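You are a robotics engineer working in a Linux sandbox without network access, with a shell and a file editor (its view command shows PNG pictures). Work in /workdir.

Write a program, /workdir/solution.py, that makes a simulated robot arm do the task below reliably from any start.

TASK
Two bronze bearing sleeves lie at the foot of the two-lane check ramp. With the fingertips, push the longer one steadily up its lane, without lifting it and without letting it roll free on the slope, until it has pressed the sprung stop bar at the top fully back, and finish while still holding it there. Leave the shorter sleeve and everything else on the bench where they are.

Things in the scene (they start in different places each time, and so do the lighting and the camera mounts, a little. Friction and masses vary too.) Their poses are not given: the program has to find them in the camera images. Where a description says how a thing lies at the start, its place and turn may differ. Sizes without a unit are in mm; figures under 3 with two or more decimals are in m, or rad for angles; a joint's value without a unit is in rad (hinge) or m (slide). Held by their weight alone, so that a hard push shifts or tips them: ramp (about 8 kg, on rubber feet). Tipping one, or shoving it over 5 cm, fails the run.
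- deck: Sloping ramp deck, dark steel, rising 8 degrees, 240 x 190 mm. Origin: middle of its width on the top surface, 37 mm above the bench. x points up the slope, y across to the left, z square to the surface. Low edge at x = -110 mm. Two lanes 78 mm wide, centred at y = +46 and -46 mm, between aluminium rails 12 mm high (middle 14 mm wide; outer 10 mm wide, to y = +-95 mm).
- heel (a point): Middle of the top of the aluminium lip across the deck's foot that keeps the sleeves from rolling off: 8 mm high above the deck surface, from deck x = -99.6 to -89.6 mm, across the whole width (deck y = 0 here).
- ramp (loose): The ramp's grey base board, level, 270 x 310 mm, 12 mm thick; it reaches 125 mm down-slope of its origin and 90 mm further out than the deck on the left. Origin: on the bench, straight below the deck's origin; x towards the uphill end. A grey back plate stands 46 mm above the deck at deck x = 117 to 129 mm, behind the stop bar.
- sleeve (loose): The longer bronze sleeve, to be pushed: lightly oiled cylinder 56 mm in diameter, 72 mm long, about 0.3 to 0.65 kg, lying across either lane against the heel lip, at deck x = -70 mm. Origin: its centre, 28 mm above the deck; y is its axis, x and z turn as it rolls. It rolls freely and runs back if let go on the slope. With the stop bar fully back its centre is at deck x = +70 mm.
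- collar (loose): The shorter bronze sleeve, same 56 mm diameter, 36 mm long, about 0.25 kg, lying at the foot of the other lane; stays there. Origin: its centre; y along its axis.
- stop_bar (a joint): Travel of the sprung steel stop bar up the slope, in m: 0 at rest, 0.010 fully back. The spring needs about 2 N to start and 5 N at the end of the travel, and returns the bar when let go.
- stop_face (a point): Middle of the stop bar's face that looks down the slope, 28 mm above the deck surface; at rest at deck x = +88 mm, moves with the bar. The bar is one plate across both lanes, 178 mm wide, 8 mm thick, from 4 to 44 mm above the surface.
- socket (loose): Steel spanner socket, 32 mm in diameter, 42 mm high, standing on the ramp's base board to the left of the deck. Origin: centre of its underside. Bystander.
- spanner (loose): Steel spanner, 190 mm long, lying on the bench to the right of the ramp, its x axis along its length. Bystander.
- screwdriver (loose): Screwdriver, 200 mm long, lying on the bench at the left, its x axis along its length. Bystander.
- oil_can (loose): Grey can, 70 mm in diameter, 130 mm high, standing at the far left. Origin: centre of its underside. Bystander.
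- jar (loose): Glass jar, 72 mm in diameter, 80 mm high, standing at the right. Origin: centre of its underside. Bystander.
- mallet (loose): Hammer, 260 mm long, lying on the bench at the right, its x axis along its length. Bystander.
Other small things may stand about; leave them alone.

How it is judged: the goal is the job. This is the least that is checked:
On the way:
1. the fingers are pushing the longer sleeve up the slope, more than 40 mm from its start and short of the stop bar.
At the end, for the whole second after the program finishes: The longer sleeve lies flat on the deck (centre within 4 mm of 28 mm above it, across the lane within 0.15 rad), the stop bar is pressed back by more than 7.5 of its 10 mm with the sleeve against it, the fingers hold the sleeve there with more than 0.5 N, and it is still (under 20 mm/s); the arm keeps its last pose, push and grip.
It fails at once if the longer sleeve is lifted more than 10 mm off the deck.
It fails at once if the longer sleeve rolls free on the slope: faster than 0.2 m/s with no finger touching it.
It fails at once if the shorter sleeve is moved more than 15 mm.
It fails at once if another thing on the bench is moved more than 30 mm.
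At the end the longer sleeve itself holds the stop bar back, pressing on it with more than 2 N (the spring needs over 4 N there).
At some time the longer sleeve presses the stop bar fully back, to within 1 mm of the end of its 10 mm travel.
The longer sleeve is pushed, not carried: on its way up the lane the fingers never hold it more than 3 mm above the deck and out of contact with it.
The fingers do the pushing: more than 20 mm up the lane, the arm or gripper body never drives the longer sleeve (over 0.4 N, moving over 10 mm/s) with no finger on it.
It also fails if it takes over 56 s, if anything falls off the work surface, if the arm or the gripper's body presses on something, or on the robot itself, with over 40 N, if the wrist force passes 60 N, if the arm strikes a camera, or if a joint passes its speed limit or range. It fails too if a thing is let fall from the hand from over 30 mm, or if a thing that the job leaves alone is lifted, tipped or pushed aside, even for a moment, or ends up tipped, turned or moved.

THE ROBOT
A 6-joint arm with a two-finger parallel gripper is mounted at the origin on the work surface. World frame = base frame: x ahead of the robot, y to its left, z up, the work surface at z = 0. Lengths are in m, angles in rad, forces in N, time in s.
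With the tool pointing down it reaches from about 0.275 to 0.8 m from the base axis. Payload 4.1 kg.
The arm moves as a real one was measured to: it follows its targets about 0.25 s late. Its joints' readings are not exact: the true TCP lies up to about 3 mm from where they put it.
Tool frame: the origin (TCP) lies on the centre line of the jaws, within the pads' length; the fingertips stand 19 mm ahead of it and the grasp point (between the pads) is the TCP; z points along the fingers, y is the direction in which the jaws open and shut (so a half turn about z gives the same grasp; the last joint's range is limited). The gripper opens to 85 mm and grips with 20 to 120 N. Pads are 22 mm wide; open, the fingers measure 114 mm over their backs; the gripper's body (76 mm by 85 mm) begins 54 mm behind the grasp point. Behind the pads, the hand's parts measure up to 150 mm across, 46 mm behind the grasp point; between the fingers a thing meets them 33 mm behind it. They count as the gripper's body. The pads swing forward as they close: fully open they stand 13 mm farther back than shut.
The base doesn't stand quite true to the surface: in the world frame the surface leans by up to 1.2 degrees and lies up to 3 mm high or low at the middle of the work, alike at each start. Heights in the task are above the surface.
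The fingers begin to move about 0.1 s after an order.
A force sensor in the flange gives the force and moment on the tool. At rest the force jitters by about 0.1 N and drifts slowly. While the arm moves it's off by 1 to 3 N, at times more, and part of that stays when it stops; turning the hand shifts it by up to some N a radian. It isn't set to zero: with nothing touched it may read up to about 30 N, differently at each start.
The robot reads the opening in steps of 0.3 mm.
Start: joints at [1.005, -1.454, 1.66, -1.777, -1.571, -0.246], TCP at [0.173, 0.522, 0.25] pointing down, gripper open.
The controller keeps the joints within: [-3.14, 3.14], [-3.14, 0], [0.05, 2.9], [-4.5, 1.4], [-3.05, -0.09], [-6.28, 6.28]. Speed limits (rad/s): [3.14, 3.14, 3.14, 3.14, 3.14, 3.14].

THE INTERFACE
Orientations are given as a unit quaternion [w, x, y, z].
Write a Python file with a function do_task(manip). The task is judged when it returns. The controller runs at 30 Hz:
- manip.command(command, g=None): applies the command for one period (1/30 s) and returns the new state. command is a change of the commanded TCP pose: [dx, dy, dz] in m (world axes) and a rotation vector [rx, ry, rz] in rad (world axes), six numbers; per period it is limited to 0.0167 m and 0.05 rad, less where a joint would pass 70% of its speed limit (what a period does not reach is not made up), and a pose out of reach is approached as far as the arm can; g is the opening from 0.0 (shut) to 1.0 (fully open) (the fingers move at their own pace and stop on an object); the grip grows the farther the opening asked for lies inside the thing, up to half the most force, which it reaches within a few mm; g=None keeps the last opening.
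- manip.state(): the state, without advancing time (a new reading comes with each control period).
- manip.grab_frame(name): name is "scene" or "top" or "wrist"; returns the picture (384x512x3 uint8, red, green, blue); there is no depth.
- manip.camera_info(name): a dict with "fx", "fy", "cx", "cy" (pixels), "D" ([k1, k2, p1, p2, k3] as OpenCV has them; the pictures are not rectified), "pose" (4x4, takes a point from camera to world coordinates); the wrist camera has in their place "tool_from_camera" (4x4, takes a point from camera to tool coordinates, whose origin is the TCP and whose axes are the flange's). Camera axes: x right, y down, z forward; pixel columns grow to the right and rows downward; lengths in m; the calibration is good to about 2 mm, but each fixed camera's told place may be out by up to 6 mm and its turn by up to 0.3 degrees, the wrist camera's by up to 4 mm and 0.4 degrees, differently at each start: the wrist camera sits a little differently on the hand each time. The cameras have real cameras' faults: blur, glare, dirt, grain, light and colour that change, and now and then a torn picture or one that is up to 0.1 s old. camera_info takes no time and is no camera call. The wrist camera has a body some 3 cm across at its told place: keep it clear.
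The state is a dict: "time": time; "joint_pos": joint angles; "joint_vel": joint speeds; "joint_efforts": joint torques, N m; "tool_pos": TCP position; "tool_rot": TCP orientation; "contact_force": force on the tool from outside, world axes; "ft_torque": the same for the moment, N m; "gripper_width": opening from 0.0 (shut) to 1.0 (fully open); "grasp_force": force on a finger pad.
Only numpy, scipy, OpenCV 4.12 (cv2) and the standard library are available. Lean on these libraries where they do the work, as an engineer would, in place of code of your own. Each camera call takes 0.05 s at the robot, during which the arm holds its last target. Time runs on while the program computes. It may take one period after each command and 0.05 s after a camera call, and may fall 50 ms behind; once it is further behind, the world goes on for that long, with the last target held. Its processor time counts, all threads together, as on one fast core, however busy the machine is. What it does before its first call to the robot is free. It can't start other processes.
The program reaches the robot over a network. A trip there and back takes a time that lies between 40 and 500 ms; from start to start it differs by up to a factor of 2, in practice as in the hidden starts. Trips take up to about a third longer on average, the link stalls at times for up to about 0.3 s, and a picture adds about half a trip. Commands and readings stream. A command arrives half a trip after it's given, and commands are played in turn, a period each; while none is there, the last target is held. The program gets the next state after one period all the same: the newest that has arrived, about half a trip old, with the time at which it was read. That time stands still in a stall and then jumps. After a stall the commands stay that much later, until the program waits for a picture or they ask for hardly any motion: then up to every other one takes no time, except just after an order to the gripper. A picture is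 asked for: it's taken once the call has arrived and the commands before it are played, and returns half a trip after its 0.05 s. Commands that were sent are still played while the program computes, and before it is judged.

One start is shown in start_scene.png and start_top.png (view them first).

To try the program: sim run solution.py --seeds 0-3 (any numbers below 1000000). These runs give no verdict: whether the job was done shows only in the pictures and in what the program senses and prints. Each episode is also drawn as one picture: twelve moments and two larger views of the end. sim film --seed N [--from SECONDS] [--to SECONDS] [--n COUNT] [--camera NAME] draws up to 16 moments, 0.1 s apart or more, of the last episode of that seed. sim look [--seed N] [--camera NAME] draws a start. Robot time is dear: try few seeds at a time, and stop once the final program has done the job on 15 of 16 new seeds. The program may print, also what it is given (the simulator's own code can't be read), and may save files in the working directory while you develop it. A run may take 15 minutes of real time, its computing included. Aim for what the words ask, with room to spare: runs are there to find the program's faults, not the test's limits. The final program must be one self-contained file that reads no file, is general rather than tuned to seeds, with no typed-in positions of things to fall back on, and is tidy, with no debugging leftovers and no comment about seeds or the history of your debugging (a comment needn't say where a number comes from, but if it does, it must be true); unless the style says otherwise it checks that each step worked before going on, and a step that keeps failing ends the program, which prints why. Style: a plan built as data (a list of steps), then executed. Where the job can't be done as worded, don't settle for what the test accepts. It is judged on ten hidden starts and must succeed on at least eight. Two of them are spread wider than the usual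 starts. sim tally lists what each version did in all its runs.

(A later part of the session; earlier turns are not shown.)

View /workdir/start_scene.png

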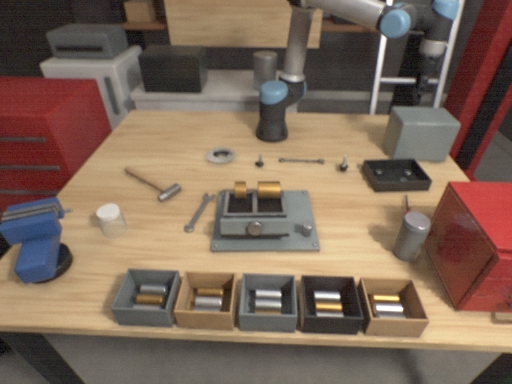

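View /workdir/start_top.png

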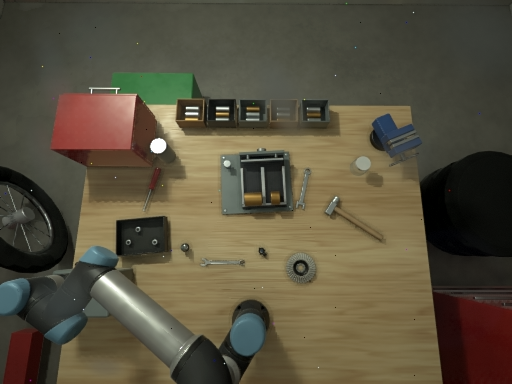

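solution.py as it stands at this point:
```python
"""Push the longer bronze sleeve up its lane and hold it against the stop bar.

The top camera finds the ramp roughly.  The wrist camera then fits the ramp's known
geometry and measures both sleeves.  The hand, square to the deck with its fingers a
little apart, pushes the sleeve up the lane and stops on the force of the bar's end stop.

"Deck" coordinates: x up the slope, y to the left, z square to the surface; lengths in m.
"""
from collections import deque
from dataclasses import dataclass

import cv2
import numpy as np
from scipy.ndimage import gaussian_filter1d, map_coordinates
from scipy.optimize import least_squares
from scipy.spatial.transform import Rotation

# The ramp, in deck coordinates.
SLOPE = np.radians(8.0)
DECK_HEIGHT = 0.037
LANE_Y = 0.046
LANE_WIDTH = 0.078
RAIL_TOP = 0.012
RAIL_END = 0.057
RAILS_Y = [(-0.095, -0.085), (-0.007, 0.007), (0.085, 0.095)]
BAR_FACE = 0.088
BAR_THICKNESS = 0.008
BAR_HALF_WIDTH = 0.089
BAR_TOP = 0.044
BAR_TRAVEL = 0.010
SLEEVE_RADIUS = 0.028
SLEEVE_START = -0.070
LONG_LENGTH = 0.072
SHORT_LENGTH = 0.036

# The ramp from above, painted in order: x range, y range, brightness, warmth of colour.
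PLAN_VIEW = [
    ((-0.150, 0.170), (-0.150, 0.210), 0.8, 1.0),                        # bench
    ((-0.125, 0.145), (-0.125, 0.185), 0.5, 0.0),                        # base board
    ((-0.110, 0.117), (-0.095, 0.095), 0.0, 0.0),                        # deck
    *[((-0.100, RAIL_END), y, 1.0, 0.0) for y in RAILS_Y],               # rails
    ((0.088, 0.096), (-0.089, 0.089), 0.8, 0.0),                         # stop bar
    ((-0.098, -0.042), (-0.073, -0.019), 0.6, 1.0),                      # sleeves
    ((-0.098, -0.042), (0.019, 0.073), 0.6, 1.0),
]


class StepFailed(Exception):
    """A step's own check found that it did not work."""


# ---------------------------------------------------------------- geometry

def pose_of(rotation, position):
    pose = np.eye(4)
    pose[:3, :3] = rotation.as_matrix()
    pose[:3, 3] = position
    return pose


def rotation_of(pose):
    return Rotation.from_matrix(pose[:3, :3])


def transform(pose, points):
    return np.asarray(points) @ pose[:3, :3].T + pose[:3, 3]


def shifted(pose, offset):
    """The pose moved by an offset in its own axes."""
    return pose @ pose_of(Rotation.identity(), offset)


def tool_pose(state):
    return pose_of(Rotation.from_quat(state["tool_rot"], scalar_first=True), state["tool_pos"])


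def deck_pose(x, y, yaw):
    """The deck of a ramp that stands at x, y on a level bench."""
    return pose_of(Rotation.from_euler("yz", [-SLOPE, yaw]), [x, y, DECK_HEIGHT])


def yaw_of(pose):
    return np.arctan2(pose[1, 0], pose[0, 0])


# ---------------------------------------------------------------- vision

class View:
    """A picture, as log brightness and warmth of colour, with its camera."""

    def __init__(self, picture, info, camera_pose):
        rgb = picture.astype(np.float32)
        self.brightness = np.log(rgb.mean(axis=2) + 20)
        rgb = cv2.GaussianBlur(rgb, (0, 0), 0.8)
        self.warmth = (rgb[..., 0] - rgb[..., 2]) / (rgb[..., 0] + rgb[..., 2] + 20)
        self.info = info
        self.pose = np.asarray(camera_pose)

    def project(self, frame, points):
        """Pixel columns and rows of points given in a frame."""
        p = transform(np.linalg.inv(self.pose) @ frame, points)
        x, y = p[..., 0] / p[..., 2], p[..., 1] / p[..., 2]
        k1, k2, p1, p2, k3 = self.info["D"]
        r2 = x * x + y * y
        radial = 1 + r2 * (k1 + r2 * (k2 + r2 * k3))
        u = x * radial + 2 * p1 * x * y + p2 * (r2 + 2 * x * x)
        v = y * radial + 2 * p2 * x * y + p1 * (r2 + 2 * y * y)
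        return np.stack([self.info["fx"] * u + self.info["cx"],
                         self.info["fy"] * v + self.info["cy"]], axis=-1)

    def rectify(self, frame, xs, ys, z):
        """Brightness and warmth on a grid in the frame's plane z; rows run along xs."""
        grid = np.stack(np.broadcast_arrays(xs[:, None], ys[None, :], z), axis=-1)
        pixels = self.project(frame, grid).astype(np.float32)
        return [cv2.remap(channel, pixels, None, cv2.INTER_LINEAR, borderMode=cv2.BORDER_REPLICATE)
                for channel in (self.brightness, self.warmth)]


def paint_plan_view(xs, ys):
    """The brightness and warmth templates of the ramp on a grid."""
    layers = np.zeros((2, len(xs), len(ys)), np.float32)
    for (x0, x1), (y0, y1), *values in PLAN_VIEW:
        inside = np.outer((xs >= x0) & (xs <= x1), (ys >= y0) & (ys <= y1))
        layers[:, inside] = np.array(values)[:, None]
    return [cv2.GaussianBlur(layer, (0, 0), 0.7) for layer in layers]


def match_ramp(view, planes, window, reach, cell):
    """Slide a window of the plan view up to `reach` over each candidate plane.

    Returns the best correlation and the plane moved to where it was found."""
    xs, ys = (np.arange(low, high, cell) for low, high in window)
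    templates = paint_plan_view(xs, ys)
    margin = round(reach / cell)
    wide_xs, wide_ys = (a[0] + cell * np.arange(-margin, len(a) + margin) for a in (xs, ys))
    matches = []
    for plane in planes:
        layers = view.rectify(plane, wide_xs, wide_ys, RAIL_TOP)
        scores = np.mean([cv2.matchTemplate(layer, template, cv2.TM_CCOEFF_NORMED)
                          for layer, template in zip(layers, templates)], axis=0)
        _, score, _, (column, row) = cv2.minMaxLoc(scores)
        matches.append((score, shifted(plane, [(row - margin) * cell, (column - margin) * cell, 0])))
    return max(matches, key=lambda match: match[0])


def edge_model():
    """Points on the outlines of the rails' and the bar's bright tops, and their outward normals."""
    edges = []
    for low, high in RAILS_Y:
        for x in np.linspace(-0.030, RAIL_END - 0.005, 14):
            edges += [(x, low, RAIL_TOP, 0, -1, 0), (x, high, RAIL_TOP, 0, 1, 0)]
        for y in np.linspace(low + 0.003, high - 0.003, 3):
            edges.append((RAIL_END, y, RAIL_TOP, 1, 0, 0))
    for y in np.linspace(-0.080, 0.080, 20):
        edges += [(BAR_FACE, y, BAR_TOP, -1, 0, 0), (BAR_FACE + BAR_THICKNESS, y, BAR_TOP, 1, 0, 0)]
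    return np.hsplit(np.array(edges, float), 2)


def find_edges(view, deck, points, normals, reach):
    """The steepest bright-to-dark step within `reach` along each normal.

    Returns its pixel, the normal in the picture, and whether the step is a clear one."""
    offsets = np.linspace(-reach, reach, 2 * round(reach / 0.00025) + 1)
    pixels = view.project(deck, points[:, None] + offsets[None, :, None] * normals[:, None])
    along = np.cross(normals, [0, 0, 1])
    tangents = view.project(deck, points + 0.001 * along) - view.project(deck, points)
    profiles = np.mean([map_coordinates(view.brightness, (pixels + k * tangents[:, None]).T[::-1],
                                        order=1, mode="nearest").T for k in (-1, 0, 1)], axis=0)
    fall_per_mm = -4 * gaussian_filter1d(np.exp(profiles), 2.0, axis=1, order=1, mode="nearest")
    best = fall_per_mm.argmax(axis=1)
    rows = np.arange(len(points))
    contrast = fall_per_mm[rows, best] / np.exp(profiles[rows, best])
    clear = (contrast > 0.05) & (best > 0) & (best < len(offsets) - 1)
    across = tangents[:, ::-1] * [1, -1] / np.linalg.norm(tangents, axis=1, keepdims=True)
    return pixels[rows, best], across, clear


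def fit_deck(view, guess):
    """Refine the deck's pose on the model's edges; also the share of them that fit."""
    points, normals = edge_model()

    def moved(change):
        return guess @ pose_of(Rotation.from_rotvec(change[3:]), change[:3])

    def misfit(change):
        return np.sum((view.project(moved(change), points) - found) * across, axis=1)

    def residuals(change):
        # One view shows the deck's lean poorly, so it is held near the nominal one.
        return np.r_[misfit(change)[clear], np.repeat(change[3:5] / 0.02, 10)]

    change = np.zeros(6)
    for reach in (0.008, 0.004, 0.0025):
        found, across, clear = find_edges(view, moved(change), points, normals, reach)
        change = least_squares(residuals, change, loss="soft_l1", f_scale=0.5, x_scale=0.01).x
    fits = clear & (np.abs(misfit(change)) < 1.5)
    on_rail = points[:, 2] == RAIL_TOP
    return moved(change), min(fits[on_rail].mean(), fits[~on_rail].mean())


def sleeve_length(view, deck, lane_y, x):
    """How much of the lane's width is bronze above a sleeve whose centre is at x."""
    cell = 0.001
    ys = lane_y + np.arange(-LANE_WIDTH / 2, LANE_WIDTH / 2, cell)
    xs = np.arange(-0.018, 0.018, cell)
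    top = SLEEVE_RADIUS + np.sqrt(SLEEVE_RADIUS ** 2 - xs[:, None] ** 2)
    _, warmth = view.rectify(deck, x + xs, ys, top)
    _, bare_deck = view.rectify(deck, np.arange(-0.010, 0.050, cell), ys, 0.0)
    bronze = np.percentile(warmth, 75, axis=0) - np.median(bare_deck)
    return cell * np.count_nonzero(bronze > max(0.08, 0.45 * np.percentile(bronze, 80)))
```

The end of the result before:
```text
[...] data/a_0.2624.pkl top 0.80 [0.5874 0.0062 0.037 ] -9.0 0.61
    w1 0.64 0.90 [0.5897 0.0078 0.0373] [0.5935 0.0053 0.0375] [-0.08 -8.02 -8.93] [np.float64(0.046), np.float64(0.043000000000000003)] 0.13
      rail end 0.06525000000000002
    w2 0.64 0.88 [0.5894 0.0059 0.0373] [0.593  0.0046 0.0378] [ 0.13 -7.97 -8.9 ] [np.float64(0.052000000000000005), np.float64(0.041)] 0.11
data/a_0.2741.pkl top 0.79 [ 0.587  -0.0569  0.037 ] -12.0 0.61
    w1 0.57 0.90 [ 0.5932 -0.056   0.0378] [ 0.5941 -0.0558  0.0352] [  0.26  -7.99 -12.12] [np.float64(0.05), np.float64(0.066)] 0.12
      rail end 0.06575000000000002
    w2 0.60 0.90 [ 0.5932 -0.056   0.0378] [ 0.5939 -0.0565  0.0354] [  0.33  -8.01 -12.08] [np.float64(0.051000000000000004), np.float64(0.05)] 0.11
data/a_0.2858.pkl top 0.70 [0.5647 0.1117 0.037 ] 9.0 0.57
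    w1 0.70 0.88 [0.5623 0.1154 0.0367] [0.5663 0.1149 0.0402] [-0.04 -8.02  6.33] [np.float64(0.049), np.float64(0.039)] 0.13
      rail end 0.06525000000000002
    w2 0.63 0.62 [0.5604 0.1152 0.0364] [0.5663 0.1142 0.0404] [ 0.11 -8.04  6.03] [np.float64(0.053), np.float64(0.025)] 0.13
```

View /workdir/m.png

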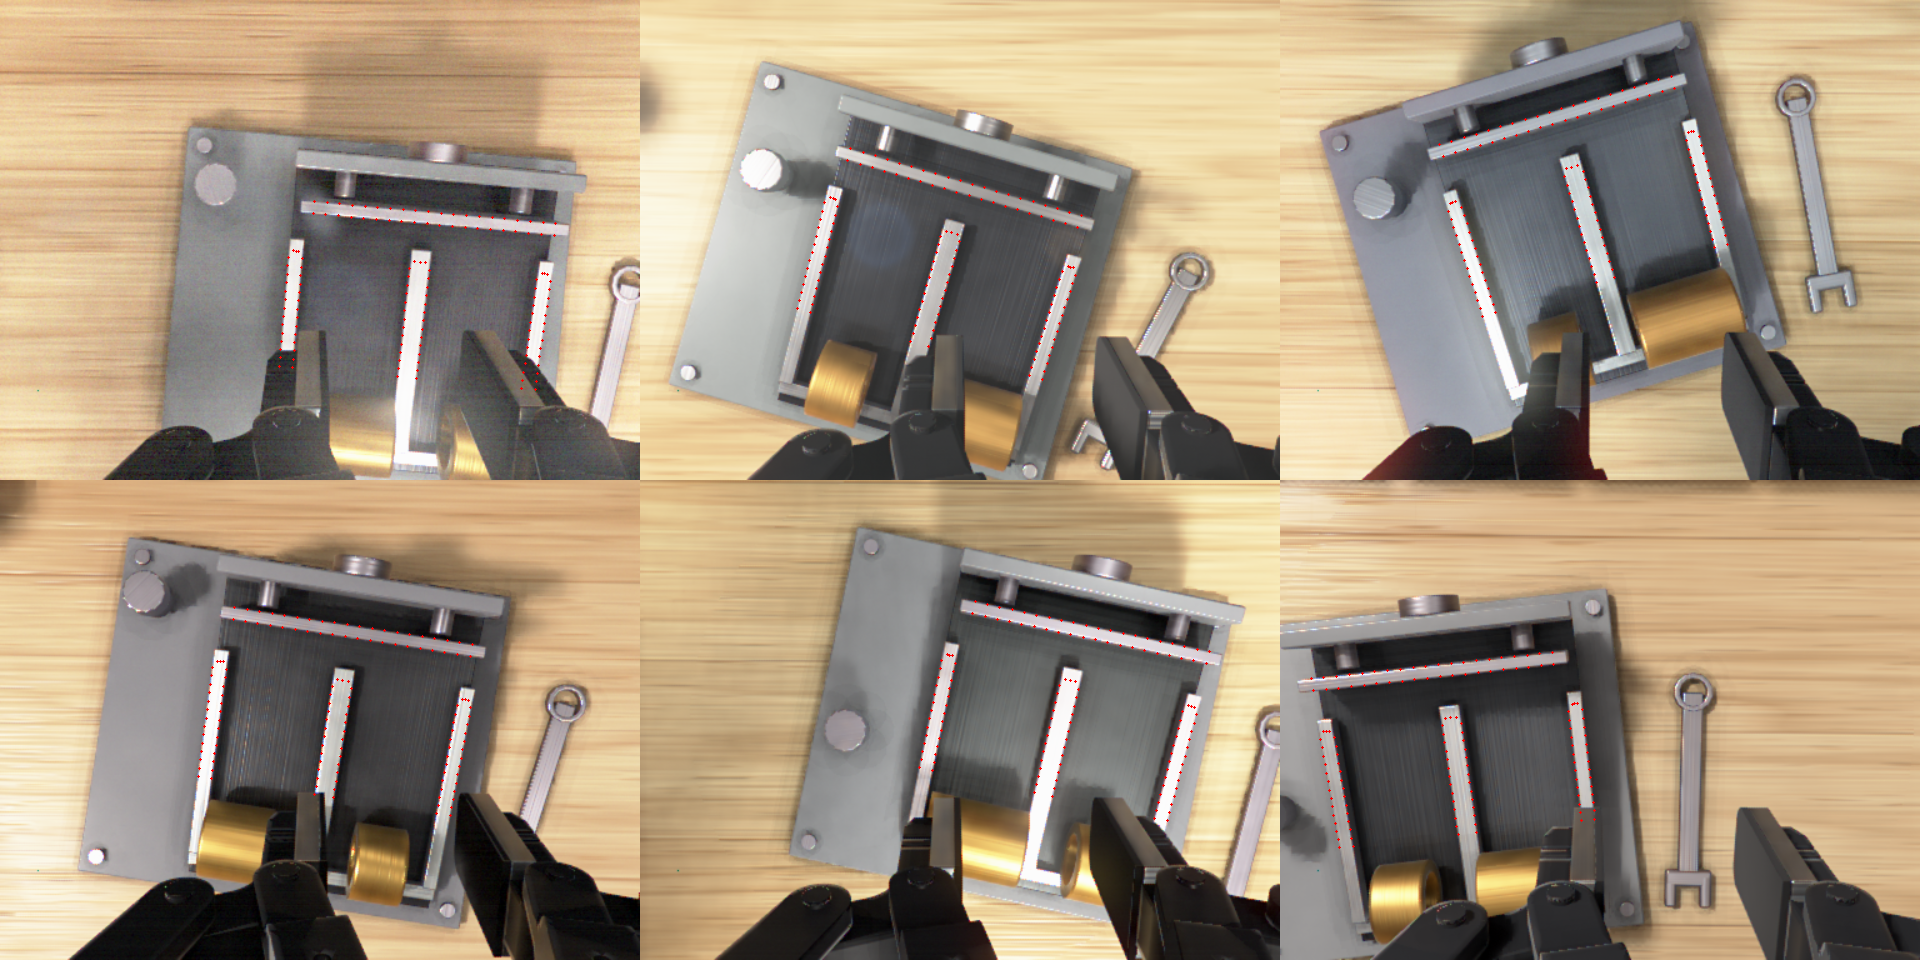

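```bash
cd /workdir; sed -i 's/^RAIL_END = 0.057/RAIL_END = 0.0655/' solution.py; cp solution.py vision_part.py
cat > motion_part.py <<'E'


# ---------------------------------------------------------------- the arm

class Arm:
    """Streams commands and keeps track of the commanded TCP pose."""

    def __init__(self, manip):
        self.manip = manip
        self.state = manip.state()
        self.target = tool_pose(self.state)
        self.opening = None
        self.forces = deque([self.state["contact_force"]], maxlen=4)

    @property
    def pose(self):
        return tool_pose(self.state)

    @property
    def force(self):
        return np.mean(self.forces, axis=0)

    def command(self, target):
        turn = (rotation_of(target) * rotation_of(self.target).inv()).as_rotvec()
        self.state = self.manip.command(np.r_[target[:3, 3] - self.target[:3, 3], turn], self.opening)
        self.target = target
        self.forces.append(self.state["contact_force"])

    def hold(self, seconds):
        for _ in range(round(seconds * RATE)):
            self.command(self.target)

    def move(self, goal, speed, force_limit=np.inf):
        """Go straight to the goal with a soft start and stop; halt on an unexpected force."""
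        start, force_before = self.target, self.force
        shift = goal[:3, 3] - start[:3, 3]
        turn = (rotation_of(goal) * rotation_of(start).inv()).as_rotvec()
        cruise = max(np.linalg.norm(shift) / speed, np.linalg.norm(turn) / TURN_SPEED)
        speeds = np.convolve(np.ones(int(cruise * RATE) + 1), np.ones(RATE // 2))
        for share in np.cumsum(speeds) / speeds.sum():
            self.command(pose_of(Rotation.from_rotvec(share * turn) * rotation_of(start),
                                 start[:3, 3] + share * shift))
            met = np.linalg.norm(self.force - force_before)
            if met > force_limit:
                raise StepFailed(f"the hand met an unexpected force of {met:.0f} N")

    def settle(self):
        """Wait until the readings show the arm at rest on its target."""
        calm = 0
        for _ in range(3 * RATE):
            self.command(self.target)
            error = np.linalg.norm(self.pose[:3, 3] - self.target[:3, 3])
            calm = calm + 1 if error < 0.001 and np.abs(self.state["joint_vel"]).max() < 0.02 else 0
            if calm >= 5:
                return
        raise StepFailed(f"the arm did not come to rest on its target ({error * 1000:.1f} mm off)")

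    def view(self, camera):
        info = self.manip.camera_info(camera)
        pose = info["pose"] if "pose" in info else self.pose @ info["tool_from_camera"]
        return View(self.manip.grab_frame(camera), info, pose)


# ---------------------------------------------------------------- the steps

@dataclass
class Job:
    """The arm, and what the steps so far have found out."""
    arm: Arm
    deck: np.ndarray = None
    lane_y: float = None
    free_force: np.ndarray = None

    def pushing_pose(self, sleeve_x, tip_height=TIP_HEIGHT):
        """The TCP pose at which the pads' sides touch a sleeve whose centre is at sleeve_x."""
        position = [sleeve_x - SLEEVE_RADIUS - PAD_HALF_WIDTH, self.lane_y, tip_height + TIP_LEAD]
        return self.deck @ pose_of(FACING_DOWN, position)

    def sleeve_x(self, tool):
        """Where along the lane a sleeve is that the pads touch from this TCP pose."""
        return (np.linalg.inv(self.deck) @ tool)[0, 3] + SLEEVE_RADIUS + PAD_HALF_WIDTH

    def push_force(self):
        """The force with which the fingers push up the slope."""
        return (self.free_force - self.arm.force) @ self.deck[:3, 0]


def find_ramp(job):
    planes = [pose_of(Rotation.from_euler("z", yaw, degrees=True), [MID_REACH, 0, DECK_HEIGHT])
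              for yaw in range(-80, 81, 4)]
    score, plane = match_ramp(job.arm.view("top"), planes, PLAN_VIEW[0][:2], reach=0.28, cell=0.004)
    if score < 0.5:
        raise StepFailed(f"nothing in the top picture is like the ramp (correlation {score:.2f})")
    job.deck = deck_pose(*plane[:2, 3], yaw_of(plane))
    return f"correlation {score:.2f}"


def move_over_ramp(job, camera_x, camera_height):
    camera_from_tool = np.linalg.inv(job.arm.manip.camera_info("wrist")["tool_from_camera"])
    upright = Rotation.from_euler("z", yaw_of(job.deck) - np.pi / 2) * FACING_DOWN
    camera = pose_of(upright, transform(job.deck, [camera_x, 0, 0]) + [0, 0, camera_height])
    job.arm.move(camera @ camera_from_tool, TRAVEL_SPEED)
    job.arm.settle()


def measure_ramp(job):
    """Fit the deck in two wrist pictures, which must agree on it and on the longer sleeve."""
    decks, lanes = [], []
    for _ in range(2):
        view = job.arm.view("wrist")
        planes = [deck_pose(*job.deck[:2, 3], yaw_of(job.deck) + turn)
                  for turn in np.radians(np.arange(-7.5, 8, 1.5))]
        _, guess = match_ramp(view, planes, ((-0.06, 0.08), (-0.11, 0.11)), reach=0.03, cell=0.002)
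        deck, share = fit_deck(view, guess)
        if share < 0.6 or abs(deck[2, 3] - DECK_HEIGHT) > 0.015:
            raise StepFailed(f"the ramp's model fits badly ({share:.0%} of its edges, "
                             f"height {deck[2, 3] * 1000:.0f} mm)")
        (short, _), (long, lane_y) = sorted((sleeve_length(view, deck, y, SLEEVE_START), y)
                                            for y in (LANE_Y, -LANE_Y))
        if long < (LONG_LENGTH + SHORT_LENGTH) / 2 or long - short < 0.012:
            raise StepFailed(f"the sleeves measure {long * 1000:.0f} and {short * 1000:.0f} mm")
        decks.append(deck)
        lanes.append(lane_y)
    corners = [(x, y, 0) for x in (-0.1, 0.1) for y in (-0.1, 0.1)]
    spread = np.abs(transform(decks[0], corners) - transform(decks[1], corners)).max()
    if spread > 0.003 or lanes[0] != lanes[1]:
        raise StepFailed("two pictures of the ramp disagree")
    job.deck, job.lane_y = deck, lane_y
    return (f"at {deck[:3, 3].round(3)} m, turned {np.degrees(yaw_of(deck)):.1f} degrees, "
            f"{share:.0%} of the edges fit; sleeves {long * 1000:.0f} and {short * 1000:.0f} mm, "
            f"the longer on the {'left' if lane_y > 0 else 'right'}")


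def hover_behind_sleeve(job, gap, tip_height, opening):
    job.arm.opening = opening
    job.arm.move(job.pushing_pose(SLEEVE_START - gap, tip_height), TRAVEL_SPEED)
    job.arm.settle()
    if abs(job.arm.state["gripper_width"] - opening) > 0.08:
        raise StepFailed("the fingers did not take the opening asked for")


def lower_behind_sleeve(job, gap, speed):
    job.arm.move(job.pushing_pose(SLEEVE_START - gap), speed, force_limit=10.0)
    job.arm.settle()
    job.free_force = job.arm.force


def push_up_lane(job, to_x, speed):
    job.arm.move(job.pushing_pose(to_x), speed, force_limit=18.0)
    job.arm.settle()
    job.arm.view("wrist")


def press_bar(job):
    arm = job.arm
    x = job.sleeve_x(arm.target)
    while x < 0.08 and job.push_force() < 14:
        x += 0.001 / RATE
        arm.command(job.pushing_pose(x))
    arm.hold(2)
    arm.view("wrist")


PLAN = [
    (find_ramp, {}, 4),
    (move_over_ramp, dict(camera_x=-0.025, camera_height=0.42), 1),
    (measure_ramp, {}, 4),
    (hover_behind_sleeve, dict(gap=0.016, tip_height=0.085, opening=0.35), 2),
    (lower_behind_sleeve, dict(gap=0.016, speed=0.04), 1),
    (push_up_lane, dict(to_x=0.056, speed=0.025), 1),
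    (press_bar, {}, 1),
]


def do_task(manip):
    job = Job(Arm(manip))
    for step, arguments, tries in PLAN:
        for attempt in range(1, tries + 1):
            try:
                outcome = step(job, **arguments)
            except StepFailed as failure:
                print(f"{step.__name__} failed (try {attempt} of {tries}): {failure}")
            else:
                print(f"{job.arm.state['time']:5.1f} s {step.__name__}: {outcome or 'done'}")
                break
        else:
            print(f"Stopped: {step.__name__} did not work, so the job is not done.")
            return
E
python3 - <<'E'
v=open('vision_part.py').read()
v=v.replace('''# The ramp from above''','''# The arm and the hand.
RATE = 30
MID_REACH = 0.55
TRAVEL_SPEED = 0.25
TURN_SPEED = 0.7
PAD_HALF_WIDTH = 0.011
TIP_LEAD = 0.019            # fingertips ahead of the TCP
TIP_HEIGHT = 0.019          # above the lip and the rails, below the sleeve's axis
FACING_DOWN = Rotation.from_euler("x", np.pi)

# The ramp from above''')
open('solution.py','w').write(v+open('motion_part.py').read())
E
cat > logtail.py <<'E'

_do=do_task
def do_task(m):
    import pickle
    L={'s':[],'f':[]}
    class W:
        def state(s): return m.state()
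        def camera_info(s,n): return m.camera_info(n)
        def command(s,c,g=None):
            st=m.command(c,g); L['s'].append((np.array(c),st)); return st
        def grab_frame(s,n):
            im=m.grab_frame(n); L['f'].append((n,im,m.camera_info(n),m.state())); return im
    J=[]; global Job; _J=Job
    def Job(a): J.append(_J(a)); return J[0]
    try: _do(W())
    finally:
        Job=_J
        L['deck']=J[0].deck; L['lane']=J[0].lane_y; L['free']=J[0].free_force
        n='data/r_%.4f.pkl'%m.camera_info('top')['pose'][0,3]; print(n)
        pickle.dump(L,open(n,'wb'))
E
cat solution.py logtail.py > dbg.py; sim run dbg.py --seeds 1-2
```

```text
seed 1: ran (38.91 s, 0.12 s of it while the program computed)
  peaks (forces smoothed over 0.04 s; joint_speed as a share of its limit): {'wrist_N': 19.43, 'joint_speed': 0.19}
  printed:
      0.0 s find_ramp: correlation 0.75
      4.5 s move_over_ramp: done
      4.5 s measure_ramp: at [0.618 0.017 0.039] m, turned 16.5 degrees, 100% of the edges fit; sleeves 74 and 41 mm, the longer on the right
      7.8 s hover_behind_sleeve: done
     10.7 s lower_behind_sleeve: done
     17.5 s push_up_lane: done
     36.9 s press_bar: done
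    data/r_0.2588.pkl
seed 2: ran (39.33 s, 0.15 s of it while the program computed)
  peaks (forces smoothed over 0.04 s; joint_speed as a share of its limit): {'wrist_N': 20.45, 'joint_speed': 0.18}
  printed:
      0.0 s find_ramp: correlation 0.75
      4.2 s move_over_ramp: done
      4.2 s measure_ramp: at [0.571 0.035 0.037] m, turned -16.2 degrees, 100% of the edges fit; sleeves 74 and 40 mm, the longer on the right
      7.2 s hover_behind_sleeve: done
     10.0 s lower_behind_sleeve: done
     16.8 s push_up_lane: done
     37.5 s press_bar: done
    data/r_0.2566.pkl
seed 1 drawn, picture: /workdir/pics/film_9_1.png
seed 2 drawn, picture: /workdir/pics/film_9_2.png
2 run
```

```bash
cd /workdir; cat > pl.py <<'E'
import pickle,sys,numpy as np,cv2
from solution import *
rows=[];fr=[]
for f in sys.argv[1:]:
    L=pickle.load(open(f,'rb')); d=L['deck']; inv=np.linalg.inv(d)
    t=np.array([s['time'] for c,s in L['s']]); x=np.array([transform(inv,s['tool_pos'])[0]+.039 for c,s in L['s']])
    F=np.array([(L['free']-s['contact_force'])@d[:3,:3] for c,s in L['s']])
    im=np.full((330,1400,3),255,np.uint8)
    Y=lambda v:260-v*10
    for v in range(-5,26,5): cv2.line(im,(0,Y(v)),(1400,Y(v)),(200,200,200)); cv2.putText(im,str(v),(0,Y(v)),0,.4,(0,0,0))
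    for v in range(0,56,5): cv2.putText(im,str(v),(v*30,325),0,.4,(0,0,0))
    for k,c in enumerate([(0,0,255),(0,160,0),(255,0,0)]): cv2.polylines(im,[np.c_[t*30,Y(F[:,k])].astype(np.int32)],0,c)
    cv2.polylines(im,[np.c_[t*30,Y((x-.05)*1000)].astype(np.int32)],0,(0,0,0))
    cv2.putText(im,f,(40,20),0,.5,(0,0,0))
    rows.append(im); w=[a[1][...,::-1] for a in L['f'] if a[0]=='wrist']; fr.append(np.hstack([w[0],w[-2],w[-1]]))
    if len(sys.argv)<4:
      for i in range(len(t)-130,len(t),6): print('%.2f %.2f'%(t[i],x[i]*1e3),F[i].round(1))
cv2.imwrite('p.png',np.vstack(rows)); cv2.imwrite('m.png',np.vstack(fr))
E
python3 pl.py data/r_0.2588.pkl data/r_0.2566.pkl
```

View /workdir/p.png

View /workdir/m.png

View /workdir/pics/film_9_1.png

```text
32.61 69.45 [ 8.9 -0.6 -3.5]
32.83 69.66 [ 8.8 -0.5 -3.6]
33.02 69.84 [ 9.1 -0.3 -3.9]
33.18 70.00 [ 9.  -0.3 -4. ]
33.43 70.25 [ 9.3 -0.5 -3.8]
33.63 70.43 [ 9.5 -0.1 -3.8]
33.83 70.63 [ 9.3 -0.5 -3.4]
34.04 70.82 [ 9.4 -0.2 -3.3]
34.23 71.02 [ 9.4 -0.4 -3.6]
34.42 71.12 [10.9 -0.2 -4.1]
34.62 71.20 [12.4 -0.4 -5.2]
34.82 71.28 [13.8 -0.3 -5.2]
35.02 71.35 [15.2 -0.4 -5.9]
35.23 71.43 [17.1 -0.8 -6.7]
35.44 71.49 [18.2 -0.7 -7.2]
35.64 71.51 [18.9 -0.9 -7.5]
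35.83 71.52 [19.  -1.1 -7.5]
36.02 71.52 [19.1 -1.1 -7.5]
36.23 71.52 [18.9 -0.9 -7.4]
36.42 71.52 [18.9 -1.1 -7.6]
36.63 71.52 [19.3 -1.2 -7.5]
36.83 71.52 [19.2 -0.9 -7.6]
33.17 70.72 [ 9.3  0.3 -4.9]
33.33 70.88 [ 9.1  0.4 -4.7]
33.52 71.08 [ 9.5  0.4 -4.7]
33.77 71.29 [ 9.2  0.2 -5.2]
33.97 71.49 [ 9.1  0.6 -4.9]
34.15 71.66 [ 9.1  0.5 -4.9]
34.37 71.87 [ 9.2  0.2 -4.8]
34.47 71.98 [ 8.9  0.3 -4.6]
34.77 72.26 [ 9.4  0.2 -4.5]
34.94 72.35 [10.6  0.6 -4.7]
35.16 72.43 [12.4  1.  -5.5]
35.36 72.51 [13.8  0.8 -6.3]
35.54 72.58 [15.2  1.  -6.8]
35.74 72.64 [16.6  1.  -7.4]
35.97 72.70 [17.5  1.1 -8.2]
36.14 72.72 [18.   1.1 -8.5]
36.37 72.71 [18.1  0.9 -8.4]
36.55 72.72 [18.   1.3 -8.4]
36.75 72.72 [17.9  1.3 -8.5]
36.96 72.72 [18.   1.3 -8.5]
37.12 72.72 [18.1  0.9 -8.4]
37.33 72.72 [18.1  1.1 -8.4]
```

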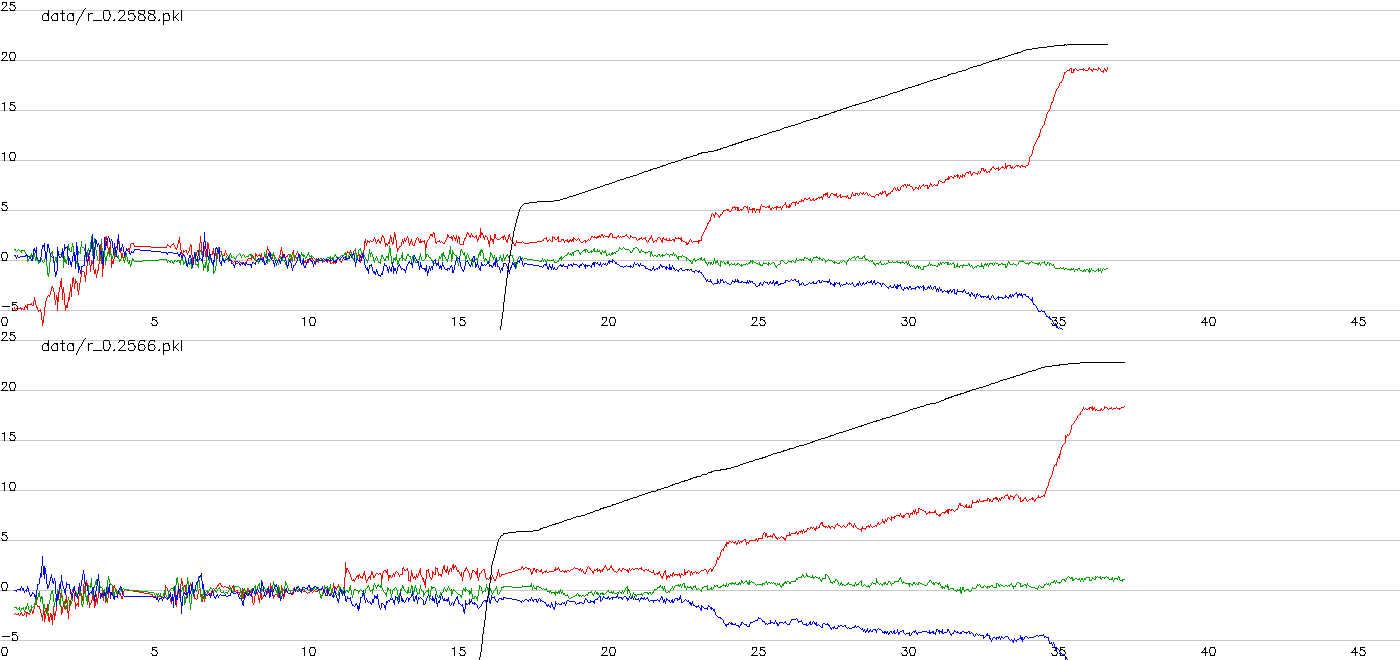

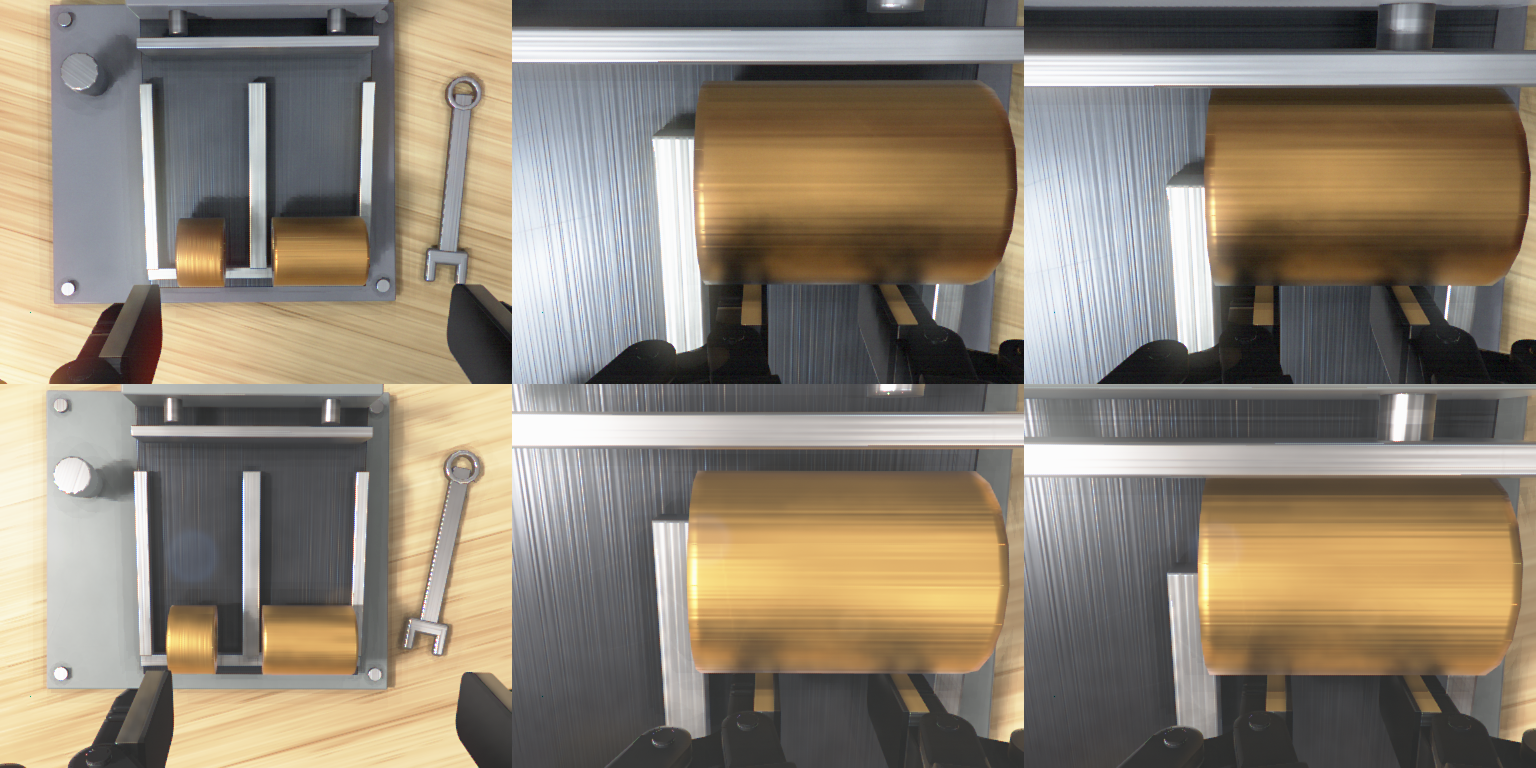

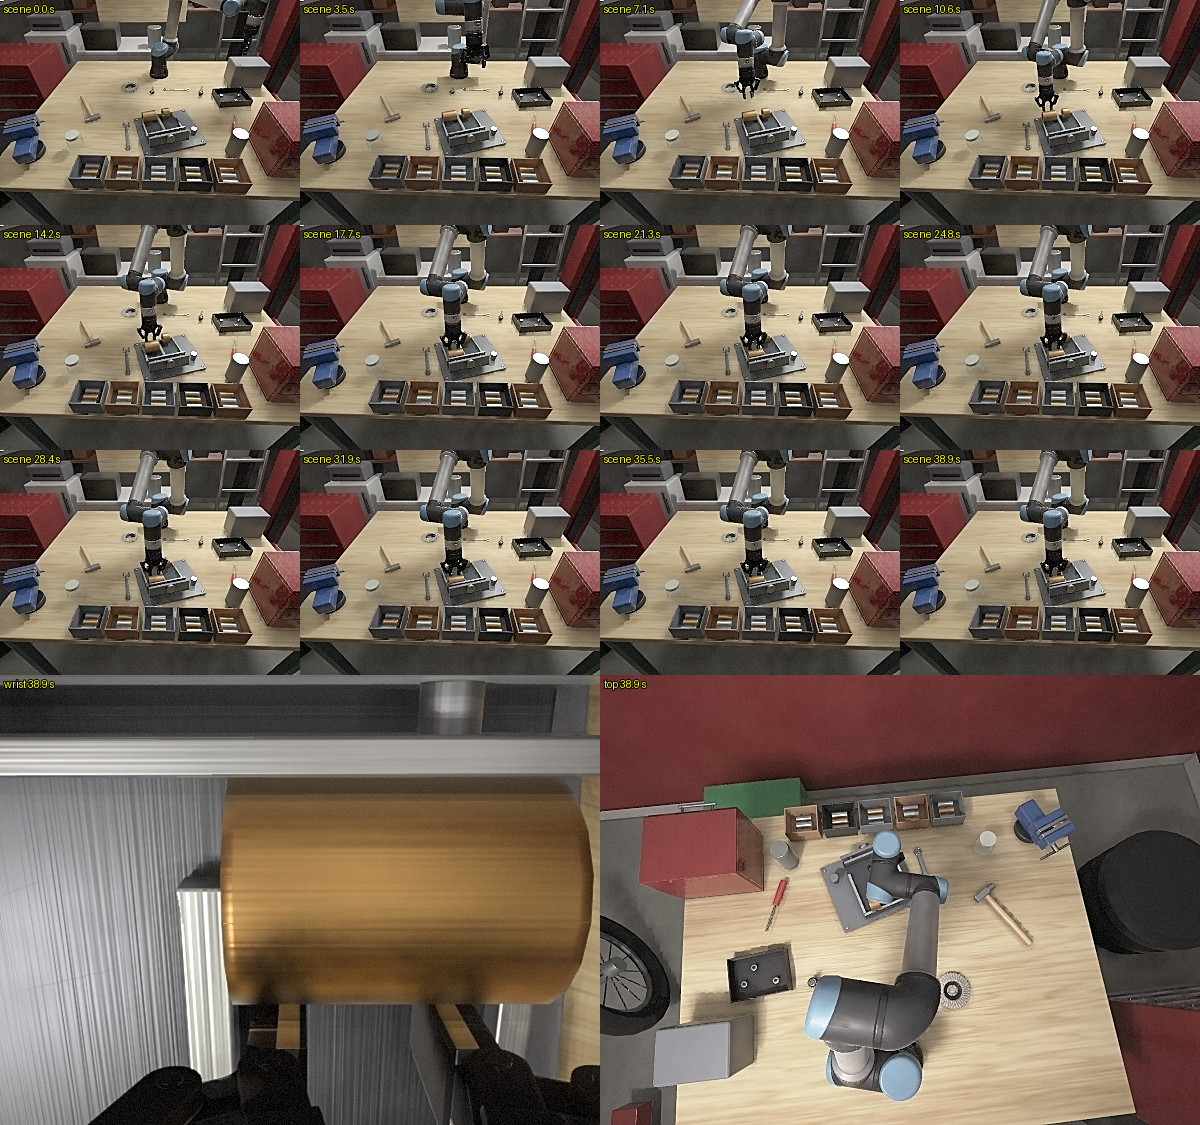

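```bash
cd /workdir; python3 - <<'E'
s=open('solution.py').read()
def rep(a,b):
    global s
    assert s.count(a)==1,a
    s=s.replace(a,b)
rep('''    _, bare_deck = view.rectify(deck, np.arange(-0.010, 0.050, cell), ys, 0.0)
    bronze = np.percentile(warmth, 75, axis=0) - np.median(bare_deck)
    return cell * np.count_nonzero(bronze > max(0.08, 0.45 * np.percentile(bronze, 80)))
''','''    _, steel = view.rectify(deck, BAR_FACE + np.arange(0, BAR_THICKNESS, cell), ys, BAR_TOP)
    bronze = np.percentile(warmth, 75, axis=0) - np.median(steel)
    return cell * np.count_nonzero(bronze > max(0.08, 0.45 * np.percentile(bronze, 80)))


def bar_position(view, deck, lane_y):
    """Deck x of the stop bar's face, from the two edges of its top in a close picture."""
    cell = 0.0001
    xs = np.arange(BAR_FACE - 0.006, BAR_FACE + BAR_TRAVEL + BAR_THICKNESS + 0.006, cell)
    brightness, _ = view.rectify(deck, xs, lane_y + np.arange(-0.030, 0.030, 0.001), BAR_TOP)
    rise = gaussian_filter1d(np.median(brightness, axis=1), 4, order=1)
    thickness = round(BAR_THICKNESS / cell)
    both_edges = np.maximum(rise[:-thickness], 0) * np.maximum(-rise[thickness:], 0)
    return xs[both_edges.argmax()]
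''')
rep('''SHORT_LENGTH = 0.036
''','''SHORT_LENGTH = 0.036
LONG_AT_LEAST = (LONG_LENGTH + SHORT_LENGTH) / 2
SLEEVE_END = BAR_FACE + BAR_TRAVEL - SLEEVE_RADIUS
''')
rep("if long < (LONG_LENGTH + SHORT_LENGTH) / 2 or","if long < LONG_AT_LEAST or")
rep('''            if met > force_limit:
''','''            if met > force_limit:
                self.move(self.pose, TRAVEL_SPEED)
''')
rep('''soft start and stop; halt on an unexpected force."""''','''soft start and stop.

        On an unexpected force, go back to where it was felt and fail."""''')
rep('''    free_force: np.ndarray = None
''','''    free_force: np.ndarray = None       # the sensor's reading with nothing touched
    bar_rest: float = None
''')
rep("from dataclasses import dataclass\n","from dataclasses import dataclass, field\nfrom typing import Callable\n")
rep('''def hover_behind_sleeve''','''def shift_view(job):
    """Move the wrist camera a little, so that glare and dirt fall elsewhere on the ramp."""
    job.arm.move(shifted(job.arm.target, [-0.003, 0.015, -0.012]), TRAVEL_SPEED)
    job.arm.settle()


def hover_behind_sleeve''')
s=s[:s.index('def push_up_lane')]+'''def push_up_lane(job, to_x, speed):
    job.arm.move(job.pushing_pose(to_x), speed, force_limit=18.0)
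    job.arm.settle()
    return f"pushing with {job.push_force():.1f} N"


def check_sleeve_came(job):
    view = job.arm.view("wrist")
    length = sleeve_length(view, job.deck, job.lane_y, job.sleeve_x(job.arm.pose))
    if length < LONG_AT_LEAST:
        raise StepFailed(f"only {length * 1000:.0f} mm of bronze lies ahead of the fingers")
    job.bar_rest = bar_position(view, job.deck, job.lane_y)
    return f"{length * 1000:.0f} mm of bronze ahead of the fingers, bar at {job.bar_rest * 1000:.1f} mm"


def press_bar(job, least_force, most_force, stop_rise):
    """Creep on until the force climbs by stop_rise within a millimetre, as the spring's cannot.

    The last stretch is slow because the arm runs on for the delay of the link."""
    arm = job.arm
    x = job.sleeve_x(arm.target)
    trace = []
    while True:
        reached, force = job.sleeve_x(arm.pose), job.push_force()
        trace.append((reached, force))
        rise = force - min(f for at, f in trace if at > reached - 0.001)
        if force > most_force or (force > least_force and rise > stop_rise):
            break
        if x > SLEEVE_END + 0.012:
            raise StepFailed(f"no end stop was felt (pushing with {force:.1f} N)")
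        x += np.interp(x, [SLEEVE_END - 0.012, SLEEVE_END - 0.003], [0.003, 0.001]) / RATE
        arm.command(job.pushing_pose(x))
    arm.hold(1.0)
    if reached < SLEEVE_END - 0.008:
        raise StepFailed(f"the sleeve jammed at {reached * 1000:.0f} mm")
    return f"end stop felt with the sleeve at {reached * 1000:.1f} mm"


def check_bar_held(job, least_force):
    travel = bar_position(job.arm.view("wrist"), job.deck, job.lane_y) - job.bar_rest
    job.arm.hold(0.3)
    report = f"bar back by {travel * 1000:.1f} mm, held with {job.push_force():.1f} N"
    if travel < BAR_TRAVEL - 0.001 or job.push_force() < least_force:
        raise StepFailed(report)
    return report


# ---------------------------------------------------------------- the plan

@dataclass
class Step:
    action: Callable
    arguments: dict = field(default_factory=dict)
    tries: int = 1
    before_retry: Callable = None


PLAN = [
    Step(find_ramp, tries=4),
    Step(move_over_ramp, dict(camera_x=-0.025, camera_height=0.42), tries=2),
    Step(measure_ramp, tries=4, before_retry=shift_view),
    Step(hover_behind_sleeve, dict(gap=0.016, tip_height=0.085, opening=0.35), tries=2),
    Step(lower_behind_sleeve, dict(gap=0.016, speed=0.04), tries=2),
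    Step(push_up_lane, dict(to_x=0.055, speed=0.025)),
    Step(check_sleeve_came, tries=3),
    Step(press_bar, dict(least_force=11.0, most_force=22.0, stop_rise=3.5)),
    Step(check_bar_held, dict(least_force=7.0), tries=3),
]


def run_step(job, step):
    """Try a step until it works or its tries are used up; tell whether it worked."""
    name = step.action.__name__
    for attempt in range(step.tries):
        try:
            if attempt and step.before_retry:
                step.before_retry(job)
            outcome = step.action(job, **step.arguments)
        except StepFailed as failure:
            print(f"{name} failed (try {attempt + 1} of {step.tries}): {failure}")
        else:
            print(f"{name}: {outcome or 'done'}")
            return True
    return False


def do_task(manip):
    job = Job(Arm(manip))
    for step in PLAN:
        if not run_step(job, step):
            print(f"Stopped: {step.action.__name__} did not work.")
            return
    print("The longer sleeve is holding the stop bar fully back.")
'''
open('solution.py','w').write(s)
E
cat > t2.py <<'E'
import pickle,glob
from solution import *
for f in sorted(glob.glob('data/r*')):
    L=pickle.load(open(f,'rb')); d=L['deck']
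    V=[View(im,i,tool_pose(s)@i['tool_from_camera']) for n,im,i,s in L['f'] if n=='wrist']
    print(f,[sleeve_length(V[0],d,y,-.07) for y in(.046,-.046)],sleeve_length(V[-2],d,L['lane'],.056),[round(bar_position(v,d,L['lane']),4) for v in V[-2:]])
E
python3 t2.py; cat solution.py logtail.py > dbg.py; sim run dbg.py --seeds 3-6
```

```text
data/r_0.2566.pkl [np.float64(0.04), np.float64(0.073)] 0.076 [np.float64(0.0871), np.float64(0.0975)]
data/r_0.2588.pkl [np.float64(0.04), np.float64(0.074)] 0.074 [np.float64(0.0874), np.float64(0.0982)]
seed 3: ran (30.02 s, 0.15 s of it while the program computed)
  peaks (forces smoothed over 0.04 s; joint_speed as a share of its limit): {'wrist_N': 15.96, 'joint_speed': 0.18}
  printed:
    find_ramp: correlation 0.71
    move_over_ramp: done
    measure_ramp: at [0.565 0.114 0.039] m, turned 6.3 degrees, 100% of the edges fit; sleeves 74 and 40 mm, the longer on the right
    hover_behind_sleeve: done
    lower_behind_sleeve: done
    push_up_lane: pushing with 1.8 N
    check_sleeve_came: 75 mm of bronze ahead of the fingers, bar at 87.2 mm
    press_bar: end stop felt with the sleeve at 69.4 mm
    check_bar_held: bar back by 10.7 mm, held with 15.3 N
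    The longer sleeve is holding the stop bar fully back.
    data/r_0.2858.pkl
seed 4: ran (29.86 s, 0.11 s of it while the program computed)
  peaks (forces smoothed over 0.04 s; joint_speed as a share of its limit): {'wrist_N': 17.09, 'joint_speed': 0.2}
  printed:
    find_ramp: correlation 0.79
    move_over_ramp: done
    measure_ramp: at [ 0.594 -0.057  0.036] m, turned -12.1 degrees, 100% of the edges fit; sleeves 74 and 41 mm, the longer on the left
    hover_behind_sleeve: done
    lower_behind_sleeve: done
    push_up_lane: pushing with 0.9 N
    check_sleeve_came: 72 mm of bronze ahead of the fingers, bar at 86.2 mm
    press_bar: end stop felt with the sleeve at 67.9 mm
    check_bar_held: bar back by 10.7 mm, held with 16.6 N
    The longer sleeve is holding the stop bar fully back.
    data/r_0.2741.pkl
seed 5: ran (28.0 s, 0.2 s of it while the program computed)
  peaks (forces smoothed over 0.04 s; joint_speed as a share of its limit): {'wrist_N': 17.09, 'joint_speed': 0.19}
  printed:
    find_ramp: correlation 0.80
    move_over_ramp: done
    measure_ramp: at [0.593 0.004 0.038] m, turned -8.9 degrees, 100% of the edges fit; sleeves 72 and 40 mm, the longer on the left
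    hover_behind_sleeve: done
    lower_behind_sleeve: done
    push_up_lane: pushing with 1.5 N
    check_sleeve_came: 72 mm of bronze ahead of the fingers, bar at 85.8 mm
    press_bar: end stop felt with the sleeve at 65.3 mm
    check_bar_held: bar back by 10.5 mm, held with 16.7 N
    The longer sleeve is holding the stop bar fully back.
    data/r_0.2624.pkl
seed 6: ran (31.29 s, 0.19 s of it while the program computed)
  peaks (forces smoothed over 0.04 s; joint_speed as a share of its limit): {'wrist_N': 18.25, 'joint_speed': 0.22}
  printed:
    find_ramp: correlation 0.77
    move_over_ramp: done
    measure_ramp: at [ 0.549 -0.055  0.041] m, turned -5.3 degrees, 100% of the edges fit; sleeves 73 and 39 mm, the longer on the left
    hover_behind_sleeve: done
    lower_behind_sleeve: done
    push_up_lane: pushing with 1.1 N
    check_sleeve_came: 72 mm of bronze ahead of the fingers, bar at 86.9 mm
    press_bar: end stop felt with the sleeve at 69.5 mm
    check_bar_held: bar back by 10.9 mm, held with 16.0 N
    The longer sleeve is holding the stop bar fully back.
    data/r_0.2545.pkl
seed 3 drawn, picture: /workdir/pics/film_13_3.png
seed 4 drawn, picture: /workdir/pics/film_13_4.png
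seed 5 drawn, picture: /workdir/pics/film_13_5.png
seed 6 drawn, picture: /workdir/pics/film_13_6.png
4 run
```

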